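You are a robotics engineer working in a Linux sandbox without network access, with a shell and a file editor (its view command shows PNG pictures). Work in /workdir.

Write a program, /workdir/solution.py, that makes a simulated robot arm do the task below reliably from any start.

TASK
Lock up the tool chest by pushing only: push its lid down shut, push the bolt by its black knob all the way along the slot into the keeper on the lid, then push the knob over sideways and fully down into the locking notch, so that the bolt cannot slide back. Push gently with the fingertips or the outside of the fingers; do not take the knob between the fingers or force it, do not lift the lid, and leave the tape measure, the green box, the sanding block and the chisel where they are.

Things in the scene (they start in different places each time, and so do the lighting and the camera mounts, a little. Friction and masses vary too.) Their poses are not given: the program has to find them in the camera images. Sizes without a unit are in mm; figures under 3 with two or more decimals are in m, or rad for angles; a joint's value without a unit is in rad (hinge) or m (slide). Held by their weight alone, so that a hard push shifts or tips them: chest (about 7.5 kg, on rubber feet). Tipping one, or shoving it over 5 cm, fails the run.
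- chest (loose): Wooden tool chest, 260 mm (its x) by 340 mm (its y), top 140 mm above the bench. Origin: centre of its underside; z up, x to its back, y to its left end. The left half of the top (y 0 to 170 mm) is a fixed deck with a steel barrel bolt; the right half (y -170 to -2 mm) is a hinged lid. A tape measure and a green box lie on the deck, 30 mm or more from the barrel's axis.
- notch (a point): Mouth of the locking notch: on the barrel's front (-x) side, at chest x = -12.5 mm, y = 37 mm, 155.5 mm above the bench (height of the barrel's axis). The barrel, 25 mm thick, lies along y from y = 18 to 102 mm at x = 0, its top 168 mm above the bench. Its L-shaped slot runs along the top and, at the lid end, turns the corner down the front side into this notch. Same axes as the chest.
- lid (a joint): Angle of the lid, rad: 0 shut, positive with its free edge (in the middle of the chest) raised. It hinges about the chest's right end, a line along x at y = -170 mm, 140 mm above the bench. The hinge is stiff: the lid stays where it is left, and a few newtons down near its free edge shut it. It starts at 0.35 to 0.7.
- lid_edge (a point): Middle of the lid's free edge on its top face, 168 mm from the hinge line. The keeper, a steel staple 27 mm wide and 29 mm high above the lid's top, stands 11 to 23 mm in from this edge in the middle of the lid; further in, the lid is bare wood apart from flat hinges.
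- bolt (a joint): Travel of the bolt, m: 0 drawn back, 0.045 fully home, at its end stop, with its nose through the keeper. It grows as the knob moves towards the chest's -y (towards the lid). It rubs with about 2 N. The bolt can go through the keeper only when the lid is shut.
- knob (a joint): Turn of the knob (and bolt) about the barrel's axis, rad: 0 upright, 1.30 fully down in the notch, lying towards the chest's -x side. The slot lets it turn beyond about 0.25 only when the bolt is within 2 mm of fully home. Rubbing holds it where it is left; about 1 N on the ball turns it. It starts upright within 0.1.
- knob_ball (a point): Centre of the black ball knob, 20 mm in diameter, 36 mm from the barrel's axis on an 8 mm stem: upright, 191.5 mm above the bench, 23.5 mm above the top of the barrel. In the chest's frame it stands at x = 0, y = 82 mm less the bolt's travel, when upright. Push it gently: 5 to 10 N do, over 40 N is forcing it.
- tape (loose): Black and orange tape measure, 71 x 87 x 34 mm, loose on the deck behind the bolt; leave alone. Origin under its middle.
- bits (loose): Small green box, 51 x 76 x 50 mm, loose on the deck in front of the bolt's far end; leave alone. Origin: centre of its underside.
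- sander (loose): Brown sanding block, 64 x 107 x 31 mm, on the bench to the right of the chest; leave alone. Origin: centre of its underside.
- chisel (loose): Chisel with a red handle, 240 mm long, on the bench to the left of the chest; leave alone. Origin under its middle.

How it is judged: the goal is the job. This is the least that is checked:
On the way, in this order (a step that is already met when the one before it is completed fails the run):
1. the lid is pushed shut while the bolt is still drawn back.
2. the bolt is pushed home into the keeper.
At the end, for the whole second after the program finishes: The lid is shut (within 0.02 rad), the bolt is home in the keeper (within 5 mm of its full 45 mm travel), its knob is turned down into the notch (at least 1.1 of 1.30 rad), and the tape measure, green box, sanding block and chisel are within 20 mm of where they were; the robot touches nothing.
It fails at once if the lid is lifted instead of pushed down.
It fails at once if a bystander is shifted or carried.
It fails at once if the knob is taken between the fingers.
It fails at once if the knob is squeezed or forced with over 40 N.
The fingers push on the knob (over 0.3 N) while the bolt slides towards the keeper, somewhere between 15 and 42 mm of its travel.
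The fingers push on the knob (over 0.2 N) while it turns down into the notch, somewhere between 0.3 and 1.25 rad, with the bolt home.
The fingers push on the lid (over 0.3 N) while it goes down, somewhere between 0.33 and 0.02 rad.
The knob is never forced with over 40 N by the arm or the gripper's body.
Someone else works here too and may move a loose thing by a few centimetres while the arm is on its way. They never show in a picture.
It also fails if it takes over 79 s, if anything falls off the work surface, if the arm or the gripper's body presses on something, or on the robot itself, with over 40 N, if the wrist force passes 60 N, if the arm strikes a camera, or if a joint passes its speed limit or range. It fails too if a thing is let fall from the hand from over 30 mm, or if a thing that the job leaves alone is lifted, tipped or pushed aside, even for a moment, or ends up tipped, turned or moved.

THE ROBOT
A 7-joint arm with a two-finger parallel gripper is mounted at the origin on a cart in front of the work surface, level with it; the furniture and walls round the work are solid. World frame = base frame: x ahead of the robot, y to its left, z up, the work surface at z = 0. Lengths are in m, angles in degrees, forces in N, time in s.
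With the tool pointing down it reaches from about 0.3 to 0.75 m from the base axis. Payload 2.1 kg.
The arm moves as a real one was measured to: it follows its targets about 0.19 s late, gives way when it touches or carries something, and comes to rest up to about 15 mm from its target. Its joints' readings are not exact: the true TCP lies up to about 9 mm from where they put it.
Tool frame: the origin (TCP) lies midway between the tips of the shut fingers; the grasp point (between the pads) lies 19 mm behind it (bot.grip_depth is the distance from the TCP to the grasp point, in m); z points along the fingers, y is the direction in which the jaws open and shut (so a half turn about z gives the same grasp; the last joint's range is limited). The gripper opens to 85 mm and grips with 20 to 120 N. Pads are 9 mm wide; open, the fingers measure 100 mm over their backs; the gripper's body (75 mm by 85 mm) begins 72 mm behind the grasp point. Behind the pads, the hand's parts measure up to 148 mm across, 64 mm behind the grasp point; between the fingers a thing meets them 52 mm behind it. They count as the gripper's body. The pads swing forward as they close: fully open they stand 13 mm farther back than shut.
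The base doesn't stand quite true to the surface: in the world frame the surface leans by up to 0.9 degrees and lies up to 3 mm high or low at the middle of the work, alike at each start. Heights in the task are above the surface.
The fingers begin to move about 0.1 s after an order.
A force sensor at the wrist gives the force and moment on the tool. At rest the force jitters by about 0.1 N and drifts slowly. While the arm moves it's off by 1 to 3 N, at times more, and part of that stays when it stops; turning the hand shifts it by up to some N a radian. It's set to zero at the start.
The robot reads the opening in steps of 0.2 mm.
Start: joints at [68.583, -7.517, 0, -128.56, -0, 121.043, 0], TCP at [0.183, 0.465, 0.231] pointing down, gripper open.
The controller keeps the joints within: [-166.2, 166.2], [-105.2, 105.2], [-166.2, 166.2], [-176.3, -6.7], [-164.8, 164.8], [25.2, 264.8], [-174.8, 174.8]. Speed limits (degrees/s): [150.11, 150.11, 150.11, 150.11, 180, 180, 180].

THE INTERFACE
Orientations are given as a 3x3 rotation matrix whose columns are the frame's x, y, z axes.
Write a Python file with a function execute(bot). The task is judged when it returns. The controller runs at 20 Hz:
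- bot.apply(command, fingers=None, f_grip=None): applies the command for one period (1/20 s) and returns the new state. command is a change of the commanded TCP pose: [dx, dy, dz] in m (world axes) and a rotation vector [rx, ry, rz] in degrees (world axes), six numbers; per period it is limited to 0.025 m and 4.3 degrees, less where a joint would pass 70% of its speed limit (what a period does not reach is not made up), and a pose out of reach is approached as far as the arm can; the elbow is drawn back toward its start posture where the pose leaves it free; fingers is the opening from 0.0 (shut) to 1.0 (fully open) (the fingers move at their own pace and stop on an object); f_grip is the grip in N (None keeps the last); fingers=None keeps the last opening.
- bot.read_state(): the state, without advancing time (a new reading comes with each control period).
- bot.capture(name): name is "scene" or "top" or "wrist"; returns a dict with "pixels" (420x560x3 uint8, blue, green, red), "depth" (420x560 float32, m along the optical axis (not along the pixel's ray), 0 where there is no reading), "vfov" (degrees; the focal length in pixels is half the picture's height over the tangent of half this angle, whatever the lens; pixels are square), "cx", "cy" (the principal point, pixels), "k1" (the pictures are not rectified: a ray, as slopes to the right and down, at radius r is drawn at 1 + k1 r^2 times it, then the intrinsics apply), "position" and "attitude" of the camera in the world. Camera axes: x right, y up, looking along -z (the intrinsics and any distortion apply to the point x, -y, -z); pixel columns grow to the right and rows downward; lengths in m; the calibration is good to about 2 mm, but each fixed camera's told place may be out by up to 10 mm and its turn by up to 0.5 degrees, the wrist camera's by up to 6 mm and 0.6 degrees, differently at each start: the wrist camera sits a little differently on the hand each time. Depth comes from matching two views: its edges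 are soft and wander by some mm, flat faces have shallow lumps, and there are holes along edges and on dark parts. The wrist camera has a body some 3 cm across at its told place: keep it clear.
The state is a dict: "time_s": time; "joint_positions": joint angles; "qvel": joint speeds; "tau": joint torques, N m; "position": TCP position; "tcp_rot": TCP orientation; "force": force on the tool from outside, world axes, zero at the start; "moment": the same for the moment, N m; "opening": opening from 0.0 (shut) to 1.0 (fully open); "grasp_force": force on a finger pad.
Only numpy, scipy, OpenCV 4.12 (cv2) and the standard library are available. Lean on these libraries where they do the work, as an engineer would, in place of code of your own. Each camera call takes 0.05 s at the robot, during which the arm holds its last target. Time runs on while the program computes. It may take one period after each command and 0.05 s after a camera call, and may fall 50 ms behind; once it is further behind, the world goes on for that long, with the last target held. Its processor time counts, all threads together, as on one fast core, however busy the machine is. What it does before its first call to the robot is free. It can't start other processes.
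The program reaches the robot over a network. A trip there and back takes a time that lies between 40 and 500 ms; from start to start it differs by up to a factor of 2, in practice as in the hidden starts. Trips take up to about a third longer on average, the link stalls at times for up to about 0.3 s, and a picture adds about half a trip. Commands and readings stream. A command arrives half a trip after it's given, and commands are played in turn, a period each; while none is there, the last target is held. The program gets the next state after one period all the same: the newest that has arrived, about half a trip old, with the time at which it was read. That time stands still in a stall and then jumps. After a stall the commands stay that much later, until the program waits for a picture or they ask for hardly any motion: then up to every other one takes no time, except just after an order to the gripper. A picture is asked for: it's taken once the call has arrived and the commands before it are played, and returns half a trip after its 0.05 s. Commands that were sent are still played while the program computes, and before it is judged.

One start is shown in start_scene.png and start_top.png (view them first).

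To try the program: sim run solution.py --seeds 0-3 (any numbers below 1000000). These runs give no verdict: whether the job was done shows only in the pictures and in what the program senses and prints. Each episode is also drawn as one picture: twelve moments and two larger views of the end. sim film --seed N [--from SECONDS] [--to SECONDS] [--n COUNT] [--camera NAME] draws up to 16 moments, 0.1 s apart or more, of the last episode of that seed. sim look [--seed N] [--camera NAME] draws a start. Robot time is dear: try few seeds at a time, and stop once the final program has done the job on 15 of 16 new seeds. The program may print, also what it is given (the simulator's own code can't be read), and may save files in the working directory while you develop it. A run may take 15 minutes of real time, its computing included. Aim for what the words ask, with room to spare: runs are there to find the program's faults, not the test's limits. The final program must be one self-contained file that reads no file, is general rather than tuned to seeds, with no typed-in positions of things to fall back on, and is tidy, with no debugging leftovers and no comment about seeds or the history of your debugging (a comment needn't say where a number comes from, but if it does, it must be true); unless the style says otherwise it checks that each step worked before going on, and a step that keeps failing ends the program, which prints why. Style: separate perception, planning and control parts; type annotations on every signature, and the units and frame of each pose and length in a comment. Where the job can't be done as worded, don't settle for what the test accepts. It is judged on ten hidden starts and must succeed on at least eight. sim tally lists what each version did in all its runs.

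View /workdir/start_scene.png

View /workdir/start_top.png

```bash
cd /workdir; ls -la; sim --help; sim run --help; sim film --help; sim look --help; nproc; python3 -V
```

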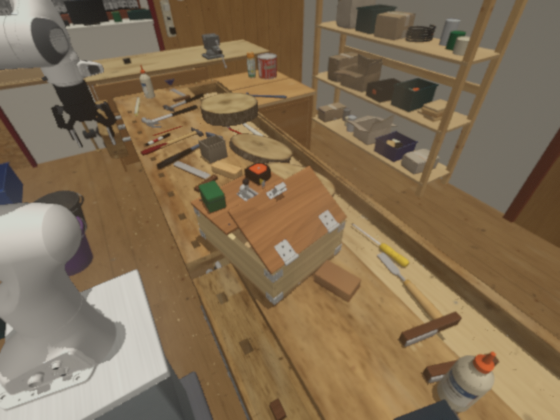

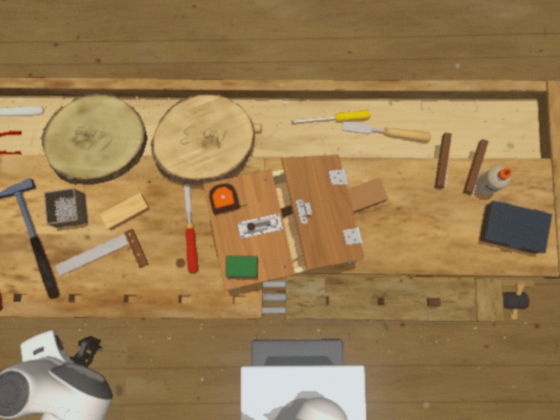

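```text
total 616
drwxr-xr-x  3 agent agent   4096 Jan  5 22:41 .
drwxr-xr-x 23 root  root    4096 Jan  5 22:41 ..
drwxr-xr-x  2 agent agent   4096 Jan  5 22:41 pics
-rw-r--r--  1 agent agent 281351 Jan  1  1970 start_scene.png
-rw-r--r--  1 agent agent 333529 Jan  1  1970 start_top.png
usage: sim [-h] {run,look,film,tally} ...

positional arguments:
  {run,look,film,tally}

options:
  -h, --help            show this help message and exit
usage: sim run [-h] [--seeds SEEDS] [--film] program

positional arguments:
  program

options:
  -h, --help     show this help message and exit
  --seeds SEEDS
  --film
usage: sim film [-h] [--seed SEED] [--from START] [--to STOP] [--n N]
                [--camera CAMERA]

options:
  -h, --help       show this help message and exit
  --seed SEED
  --from START
  --to STOP
  --n N
  --camera CAMERA
usage: sim look [-h] [--seed SEED] [--camera CAMERA]

options:
  -h, --help       show this help message and exit
  --seed SEED
  --camera CAMERA
4
Python 3.13.15
```

```bash
cd /workdir; mkdir -p data; cat > cap.py <<'E'
import numpy as np, pickle, time
def execute(bot):
    s=bot.read_state(); print(s, bot.grip_depth, [a for a in dir(bot) if not a.startswith('_')])
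    d={n:bot.capture(n) for n in ('top','scene','wrist')}
    d['state']=s
    for n in ('top','scene','wrist'):
        print(n,{k:v for k,v in d[n].items() if k not in('pixels','depth')})
    print(bot.read_state()['time_s'])
    pickle.dump(d,open('data/c_%d.pkl'%(time.time()*1000),'wb'))
E
sim run cap.py --seeds 0-3; ls data pics
```

```text
seed 0: ran (2.3 s)
  peaks (forces smoothed over 0.04 s; joint_speed as a share of its limit): {'wrist_N': 0.03, 'joint_speed': 0.0}
  printed:
    {'time_s': 0.0, 'joint_positions': array([ 6.85828100e+01, -7.39030889e+00,  4.37507442e-04, -1.28564898e+02,
           -9.51005004e-06,  1.21038427e+02,  4.18313968e-04]), 'qvel': array([-0.16022431, -0.08291619, -0.13539221, -0.02415262,  0.08131264,
            0.22671161,  0.01743001]), 'tau': array([ -0.10868388, -26.83510455,  -0.22539049,  23.29315673,
             0.6716919 ,   2.42842397,   0.07386917]), 'position': array([0.18246979, 0.46520712, 0.2301623 ]), 'tcp_rot': array([[ 3.65154744e-01,  9.30946433e-01, -8.66722491e-04],
           [ 9.30943804e-01, -3.65155772e-01, -2.21279199e-03],
           [-2.37647953e-03,  1.14155882e-06, -9.99997176e-01]]), 'force': array([0., 0., 0.]), 'moment': array([-0.00397239, -0.00256949, -0.0059751 ]), 'grasp_force': 0.0, 'opening': 1.0004683840749415} 0.0187 ['PlanningError', 'apply', 'capture', 'grip_depth', 'read_state']
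    top {'vfov': 40.808212478616895, 'cx': 278.80476835808986, 'cy': 212.73462870458795, 'k1': 0.03838648525674071, 'position': array([0.31411251, 0.04892992, 1.50856144]), 'attitude': array([[-2.34873408e-04,  9.86387140e-01, -1.64439515e-01],
           [-9.99975999e-01, -1.37029672e-03, -6.79140470e-03],
           [-6.92428519e-03,  1.64433973e-01,  9.86363788e-01]])}
    scene {'vfov': 69.53526337625735, 'cx': 279.6831659472912, 'cy': 212.79316804115135, 'k1': 0.022761342045667824, 'position': array([ 0.22650476, -0.5586322 ,  0.65932777]), 'attitude': array([[ 0.885601  ,  0.31223026, -0.34383592],
           [-0.46331116,  0.5421607 , -0.70100253],
           [-0.03245988,  0.78011156,  0.62479782]])}
    wrist {'vfov': 71.37043461513518, 'cx': 276.1443953771262, 'cy': 209.51012445995622, 'k1': -0.06222514831149925, 'position': array([0.16129558, 0.39782582, 0.40094714]), 'attitude': array([[-0.9306364 , -0.354342  , -0.09142013],
           [ 0.3659437 , -0.90184245, -0.22970722],
           [-0.00105163, -0.24722852,  0.96895663]])}
    0.9
seed 1: ran (2.32 s)
  peaks (forces smoothed over 0.04 s; joint_speed as a share of its limit): {'wrist_N': 0.03, 'joint_speed': 0.0}
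  printed:
    {'time_s': 0.0, 'joint_positions': array([ 6.85830828e+01, -7.39005885e+00,  5.70228426e-05, -1.28565169e+02,
            6.75608537e-05,  1.21039148e+02, -1.20952923e-04]), 'qvel': array([-0.13760969, -0.02548315,  0.15965946,  0.10963437,  0.10072518,
            0.10932407,  0.06173617]), 'tau': array([ -0.10402636, -26.80044823,  -0.20872993,  23.33441121,
             0.70256331,   2.44173443,   0.07332654]), 'position': array([0.18247076, 0.46520812, 0.23015904]), 'tcp_rot': array([[ 3.65148326e-01,  9.30948950e-01, -8.67319800e-04],
           [ 9.30946330e-01, -3.65149357e-01, -2.20880736e-03],
           [-2.37298816e-03, -8.85874638e-07, -9.99997184e-01]]), 'force': array([0., 0., 0.]), 'moment': array([ 0.00589629, -0.01349043,  0.00399128]), 'grasp_force': 0.0, 'opening': 1.0004683840749415} 0.0187 ['PlanningError', 'apply', 'capture', 'grip_depth', 'read_state']
    top {'vfov': 40.808212478616895, 'cx': 278.80476835808986, 'cy': 212.73462870458795, 'k1': 0.03838648525674071, 'position': array([0.30894177, 0.03981651, 1.50082173]), 'attitude': array([[-0.01898394,  0.98970497, -0.14185794],
           [-0.99978785, -0.01992539, -0.00521896],
           [-0.0079918 ,  0.14172877,  0.98987327]])}
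    scene {'vfov': 69.53526337625735, 'cx': 279.6831659472912, 'cy': 212.79316804115135, 'k1': 0.022761342045667824, 'position': array([ 0.24440634, -0.53906958,  0.65833718]), 'attitude': array([[ 0.88418326,  0.29488333, -0.36230345],
           [-0.46709657,  0.54749063, -0.69431607],
           [-0.00638449,  0.78313334,  0.62182104]])}
    wrist {'vfov': 71.37043461513518, 'cx': 276.1443953771262, 'cy': 209.51012445995622, 'k1': -0.06222514831149925, 'position': array([0.16130002, 0.39782358, 0.40094484]), 'attitude': array([[-0.93063641, -0.35434198, -0.09142008],
           [ 0.36594366, -0.90184248, -0.22970716],
           [-0.00105162, -0.24722845,  0.96895665]])}
    0.9
seed 2: ran (2.1 s)
  peaks (forces smoothed over 0.04 s; joint_speed as a share of its limit): {'wrist_N': 0.03, 'joint_speed': 0.0}
  printed:
    {'time_s': 0.0, 'joint_positions': array([ 6.85834501e+01, -7.39004951e+00,  2.32495562e-04, -1.28564923e+02,
           -2.29270799e-04,  1.21039367e+02,  6.08714297e-05]), 'qvel': array([ 0.09082893,  0.03622004,  0.08536412, -0.1368968 ,  0.08163423,
            0.03041487,  0.01393164]), 'tau': array([ -0.10930909, -26.8322588 ,  -0.26052655,  23.29277871,
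             0.68118637,   2.43077605,   0.03638287]), 'position': array([0.1824685 , 0.46521219, 0.23016127]), 'tcp_rot': array([[ 3.65140007e-01,  9.30952220e-01, -8.59895860e-04],
           [ 9.30949613e-01, -3.65141020e-01, -2.20317637e-03],
           [-2.36503518e-03,  3.94811696e-06, -9.99997203e-01]]), 'force': array([0., 0., 0.]), 'moment': array([ 0.00148496,  0.00774713, -0.00421938]), 'grasp_force': 0.0, 'opening': 1.0004683840749415} 0.0187 ['PlanningError', 'apply', 'capture', 'grip_depth', 'read_state']
    top {'vfov': 40.808212478616895, 'cx': 278.80476835808986, 'cy': 212.73462870458795, 'k1': 0.03838648525674071, 'position': array([0.29871968, 0.03008824, 1.53407583]), 'attitude': array([[-0.02972075,  0.98626071, -0.16250073],
           [-0.99940841, -0.03213574, -0.01225255],
           [-0.01730629,  0.16204044,  0.98663235]])}
    scene {'vfov': 69.53526337625735, 'cx': 279.6831659472912, 'cy': 212.79316804115135, 'k1': 0.022761342045667824, 'position': array([ 0.22055793, -0.55574977,  0.66397931]), 'attitude': array([[ 0.88971513,  0.28910312, -0.35330777],
           [-0.45651367,  0.56088815, -0.69065168],
           [-0.00150342,  0.77577308,  0.6310102 ]])}
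    wrist {'vfov': 71.37043461513518, 'cx': 276.1443953771262, 'cy': 209.51012445995622, 'k1': -0.06222514831149925, 'position': array([0.16130812, 0.3978196 , 0.40094071]), 'attitude': array([[-0.93063635, -0.35434214, -0.09142006],
           [ 0.36594381, -0.90184242, -0.22970715],
           [-0.00105156, -0.24722843,  0.96895665]])}
    0.725
seed 3: ran (2.28 s)
  peaks (forces smoothed over 0.04 s; joint_speed as a share of its limit): {'wrist_N': 0.03, 'joint_speed': 0.0}
  printed:
    {'time_s': 0.0, 'joint_positions': array([ 6.85831854e+01, -7.39009861e+00, -4.00046451e-05, -1.28564954e+02,
            4.34760046e-04,  1.21039005e+02,  1.46902247e-04]), 'qvel': array([ 0.01010414,  0.06674192, -0.03783341, -0.10088958,  0.00670971,
           -0.10216044, -0.00623582]), 'tau': array([ -0.07412389, -26.81745936,  -0.24243286,  23.26112873,
             0.68028537,   2.45089145,   0.08055946]), 'position': array([0.18246977, 0.4652095 , 0.23016089]), 'tcp_rot': array([[ 3.65155652e-01,  9.30946072e-01, -8.71926172e-04],
           [ 9.30943461e-01, -3.65156693e-01, -2.20491731e-03],
           [-2.37104878e-03, -6.57595137e-06, -9.99997189e-01]]), 'force': array([0., 0., 0.]), 'moment': array([-0.00392424, -0.0054554 , -0.00834225]), 'grasp_force': 0.0, 'opening': 1.0004683840749415} 0.0187 ['PlanningError', 'apply', 'capture', 'grip_depth', 'read_state']
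    top {'vfov': 40.808212478616895, 'cx': 278.80476835808986, 'cy': 212.73462870458795, 'k1': 0.03838648525674071, 'position': array([0.31350465, 0.02996291, 1.52814784]), 'attitude': array([[-0.01222145,  0.9888386 , -0.1484886 ],
           [-0.99986775, -0.01367873, -0.00879675],
           [-0.0107297 ,  0.14836145,  0.98887499]])}
    scene {'vfov': 69.53526337625735, 'cx': 279.6831659472912, 'cy': 212.79316804115135, 'k1': 0.022761342045667824, 'position': array([ 0.23141237, -0.54321051,  0.66864275]), 'attitude': array([[ 0.90560872,  0.25050852, -0.34222555],
           [-0.42369811,  0.57011913, -0.7038779 ],
           [ 0.01878192,  0.78243828,  0.62244484]])}
    wrist {'vfov': 71.37043461513518, 'cx': 276.1443953771262, 'cy': 209.51012445995622, 'k1': -0.06222514831149925, 'position': array([0.16129891, 0.39782261, 0.40094599]), 'attitude': array([[-0.93063642, -0.35434192, -0.09142024],
           [ 0.36594364, -0.90184251, -0.22970708],
           [-0.00105181, -0.24722843,  0.96895665]])}
    0.8917
4 run
data:
c_1799213692880.pkl
c_1799213692902.pkl
c_1799213692982.pkl
c_1799213692988.pkl

pics:
```

```bash
cd /workdir; cat > ut.py <<'E'
import numpy as np, cv2, pickle, glob
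def cloud(c):
    h,w=c['depth'].shape; f=h/2/np.tan(np.radians(c['vfov'])/2)
    u,v=np.meshgrid(np.arange(w),np.arange(h))
    xd=(u-c['cx'])/f; yd=(v-c['cy'])/f; x,y=xd,yd
    for _ in range(6):
        s=1+c['k1']*(x*x+y*y); x=xd/s;y=yd/s
    d=c['depth']
    return np.stack([x*d,-y*d,-d],-1)@c['attitude'].T+c['position']
def zimg(c,lo=-0.02,hi=0.3):
    P=cloud(c); z=cv2.applyColorMap(np.uint8(np.clip((P[...,2]-lo)/(hi-lo),0,1)*255),cv2.COLORMAP_TURBO); z[c['depth']==0]=0
    return z
E
cat > v.py <<'E'
from ut import *
rows=[]
for f in sorted(glob.glob('data/c_*')):
    d=pickle.load(open(f,'rb'))
    r=[]
    for n in('top','scene'):
        for im in (d[n]['pixels'],zimg(d[n])):
            r.append(cv2.resize(im[120:330,170:400],None,fx=2,fy=2,interpolation=cv2.INTER_NEAREST))
    rows.append(np.hstack(r))
cv2.imwrite('v.png',np.vstack(rows))
E
python3 v.py; sim look --seed 0 --camera wrist; ls pics
```

View /workdir/v.png

```text
picture: /workdir/pics/look_1.png
look_1.png
```

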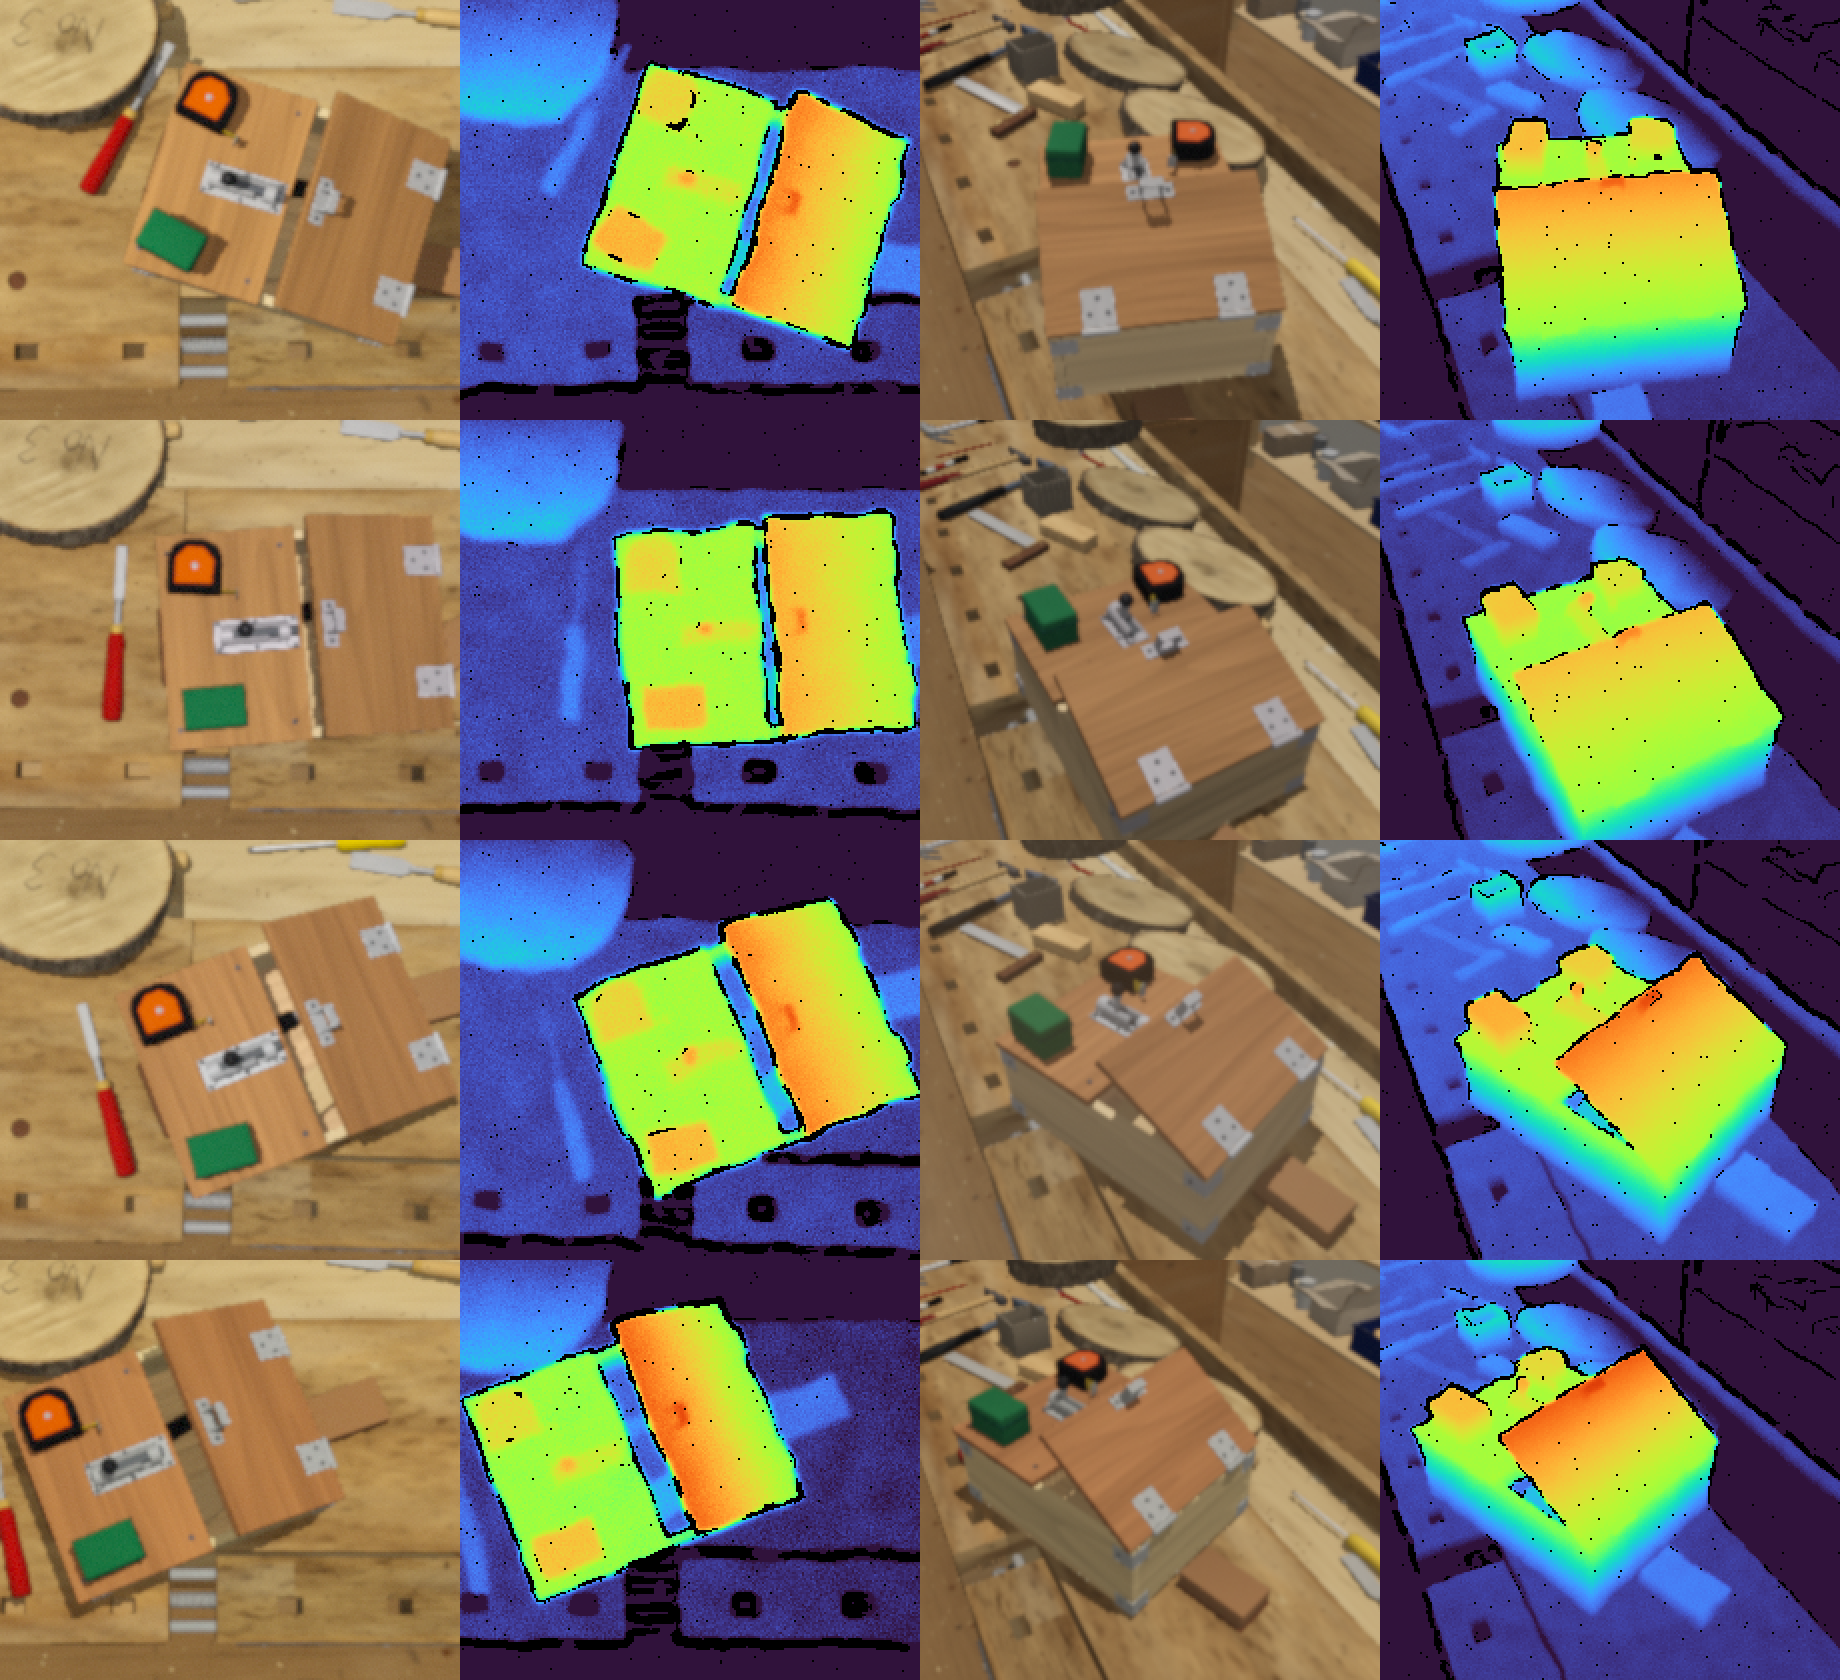

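```bash
cd /workdir; cat ut.py > ex.py; cat >> ex.py <<'E'
import time
from scipy.spatial.transform import Rotation as Ro
def coarse(c):
    P=cloud(c); m=(c['depth']>0)&(P[...,2]>0.115)&(P[...,2]<0.3)&(P[...,0]>0.25)&(P[...,0]<0.9)&(abs(P[...,1])<0.4)
    m=cv2.morphologyEx(np.uint8(m),cv2.MORPH_OPEN,np.ones((3,3)))
    n,l,st,_=cv2.connectedComponentsWithStats(cv2.dilate(m,np.ones((21,21))))
    k=1+np.argmax(st[1:,4]); p=P[(l==k)&(m>0)]
    (cx,cy),(w,h),a=cv2.minAreaRect(np.float32(p[:,:2]))
    print(cx,cy,w,h,a)
    a=(a+45)%90-45
    return np.array([cx,cy,0]),Ro.from_euler('z',a,degrees=True).as_matrix()
def execute(bot):
    s=bot.read_state(); o,C=coarse(bot.capture('top'))
    cp=s['position'].copy(); cR=s['tcp_rot'].copy(); log=[]; pics=[]
    def step(p,R):
        nonlocal cp,cR,s
        s=bot.apply(np.r_[p-cp,Ro.from_matrix(R@cR.T).as_rotvec(degrees=True)],0.0,20); cp=p;cR=R; log.append((cp,cR,s))
    def move(p,R,T,w=1.0):
        p0,R0=cp,cR; rv=Ro.from_matrix(R@R0.T).as_rotvec(); n=int(T*20)
        for i in range(1,n+1):
            u=.5-.5*np.cos(np.pi*i/n); step(p0+u*(p-p0),Ro.from_rotvec(u*rv).as_matrix()@R0)
        for i in range(int(w*20)): step(cp,cR)
        print(s['time_s'],np.round(1000*(s['position']-cp),1),np.round(Ro.from_matrix(s['tcp_rot']@cR.T).as_rotvec(degrees=True),2),s['force'].round(2))
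    def pic(): pics.append({'wrist':bot.capture('wrist'),'scene':bot.capture('scene'),'state':bot.read_state()})
    R=C@np.diag([1,-1,-1.])
    move(cp+[0,0,.12],cR,1,0)
    move(o+C@[0.03,0,.35],R,3); pic()
    move(o+C@[0.0,0.11,.27],R,1.5); pic()
    move(o+C@[0.0,0.115,.225],R,1.5); pic()
    for d in ([.02,0,0],[-.02,0,0],[0,.02,0],[0,-.02,0],[0,0,.02],[0,0,-.02]):
        move(cp+C@d,R,2)
    move(o+C@[0.03,0,.35],R,2)
    move(np.array([.36,-.33,.42]),np.diag([1,-1,-1.]),3); pic()
    move(np.array([.36,-.33,.42]),Ro.from_euler('z',-120,degrees=True).as_matrix()@np.diag([1,-1,-1.]),3); pic()
    pickle.dump(dict(log=log,pics=pics,o=o,C=C),open('data/e_%d.pkl'%(abs(o[0])*1e5),'wb'))
E
sim run ex.py --seeds 2-3; cat > v.py <<'E'
from ut import *
rows=[]
for f in sorted(glob.glob('data/e_*')):
    d=pickle.load(open(f,'rb'))['pics']
    rows.append(np.hstack([p['wrist']['pixels'] for p in d[:3]]))
    rows.append(np.hstack([zimg(p['wrist'],.1,.3) for p in d[:3]]))
cv2.imwrite('v.png',np.vstack(rows))
cv2.imwrite('v2.png',cv2.resize(np.hstack([p['scene']['pixels'] for p in d[3:]]),None,fx=1.7,fy=1.7,interpolation=cv2.INTER_CUBIC))
E
python3 v.py
```

View /workdir/v.png

View /workdir/v2.png

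```text
seed 2: ran (43.77 s)
  peaks (forces smoothed over 0.04 s; joint_speed as a share of its limit): {'wrist_N': 1.05, 'joint_speed': 0.34}
  printed:
    0.5171423554420471 -0.042033687233924866 0.3547571301460266 0.28945377469062805 71.29508209228516
    1.2583 [  0.9   2.4 -35.7] [ 0.54 -0.21 -0.  ] [-0.7  -1.13  0.01]
    5.2583 [-2.5 -3.3 -3.9] [-0.85 -0.26  0.88] [-2.12 -0.84 -0.04]
    8.3917 [-1.5 -4.  -0.3] [-1.02  0.67  0.96] [-2.07 -0.91 -0.17]
    11.425 [-1.6 -4.1  0.3] [-1.01  0.64  0.99] [-2.32 -1.    0.13]
    15.025 [-5.8 -3.8 -2.3] [-0.98  0.19  0.2 ] [-2.32 -0.7  -0.11]
    18.0083 [ 4.5 -3.9 -4.3] [-0.95  0.64  0.92] [-2.28 -0.84 -0.02]
    21.0333 [-4.  -6.6 -4.3] [-0.89  0.62  0.86] [-2.22 -0.85 -0.14]
    24.0333 [ 4.   0.1 -4.3] [-0.94  0.63 -0.39] [-2.43 -0.68  0.23]
    27.0333 [ 3.9 -0.4 -7.8] [-0.8  -0.49 -0.45] [-2.55 -0.94 -0.03]
    30.0333 [-2.1 -1.2  0.7] [-0.94  0.62 -0.45] [-2.4  -0.84  0.13]
    33.0333 [ 3.  -1.6 -6.5] [-0.77 -0.38 -0.86] [-2.54 -0.84  0.03]
    37.0083 [ 1.7  1.6 -4.9] [-0.27 -0.63 -0.84] [-1.63 -0.68 -0.04]
    41.8583 [-2.7 -2.4 -5.1] [-1.09  0.39  0.89] [-3.12  1.8   0.17]
seed 3: ran (43.95 s)
  peaks (forces smoothed over 0.04 s; joint_speed as a share of its limit): {'wrist_N': 1.06, 'joint_speed': 0.34}
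  printed:
    0.49377092719078064 -0.06399060785770416 0.27212971448898315 0.35928383469581604 4.179741382598877
    1.2167 [  1.1   2.7 -49.8] [ 0.41 -0.16 -0.  ] [-0.62 -0.23 -0.33]
    5.225 [-4.6 -1.7 -3.4] [-0.86  0.12 -0.74] [ 0.19 -1.58 -0.16]
    8.3667 [ 2.5 -3.6 -2.7] [-0.93  1.04  0.97] [ 0.23 -1.73 -0.16]
    11.5333 [-1.6 -3.6  0.5] [-0.8   0.66  0.98] [ 0.16 -1.44 -0.09]
    15.2 [-6.1 -4.1 -2.2] [-0.81  0.32  0.82] [ 0.3  -1.6  -0.27]
    18.2 [ 4.2 -3.  -3.7] [-0.82  0.63  0.86] [ 0.44 -1.29  0.03]
    21.175 [ 3.7 -5.6 -3.7] [-0.85  0.6   0.86] [ 0.34 -1.63 -0.36]
    24.2083 [ 3.8  1.2 -3.7] [-0.67  0.63 -0.72] [ 0.59 -1.33 -0.14]
    27.2 [ 3.1  0.3 -7.9] [-0.53 -0.43 -0.75] [ 0.22 -1.46 -0.4 ]
    30.2 [-2.1 -0.5  0.9] [-0.66  0.64 -0.74] [ 0.44 -1.54 -0.07]
    33.2083 [-0.3  0.6 -4.4] [-0.23 -0.7  -0.89] [ 0.27 -1.39  0.02]
    37.2083 [ 1.1  0.8 -4.8] [-0.44 -0.51 -0.83] [ 0.55 -1.42 -0.14]
    41.8833 [-2.7 -2.4 -5.1] [-1.09  0.4   0.89] [-1.96 -1.98 -0.06]
seed 2 drawn, picture: /workdir/pics/film_6_2.png
seed 3 drawn, picture: /workdir/pics/film_6_3.png
2 run
```

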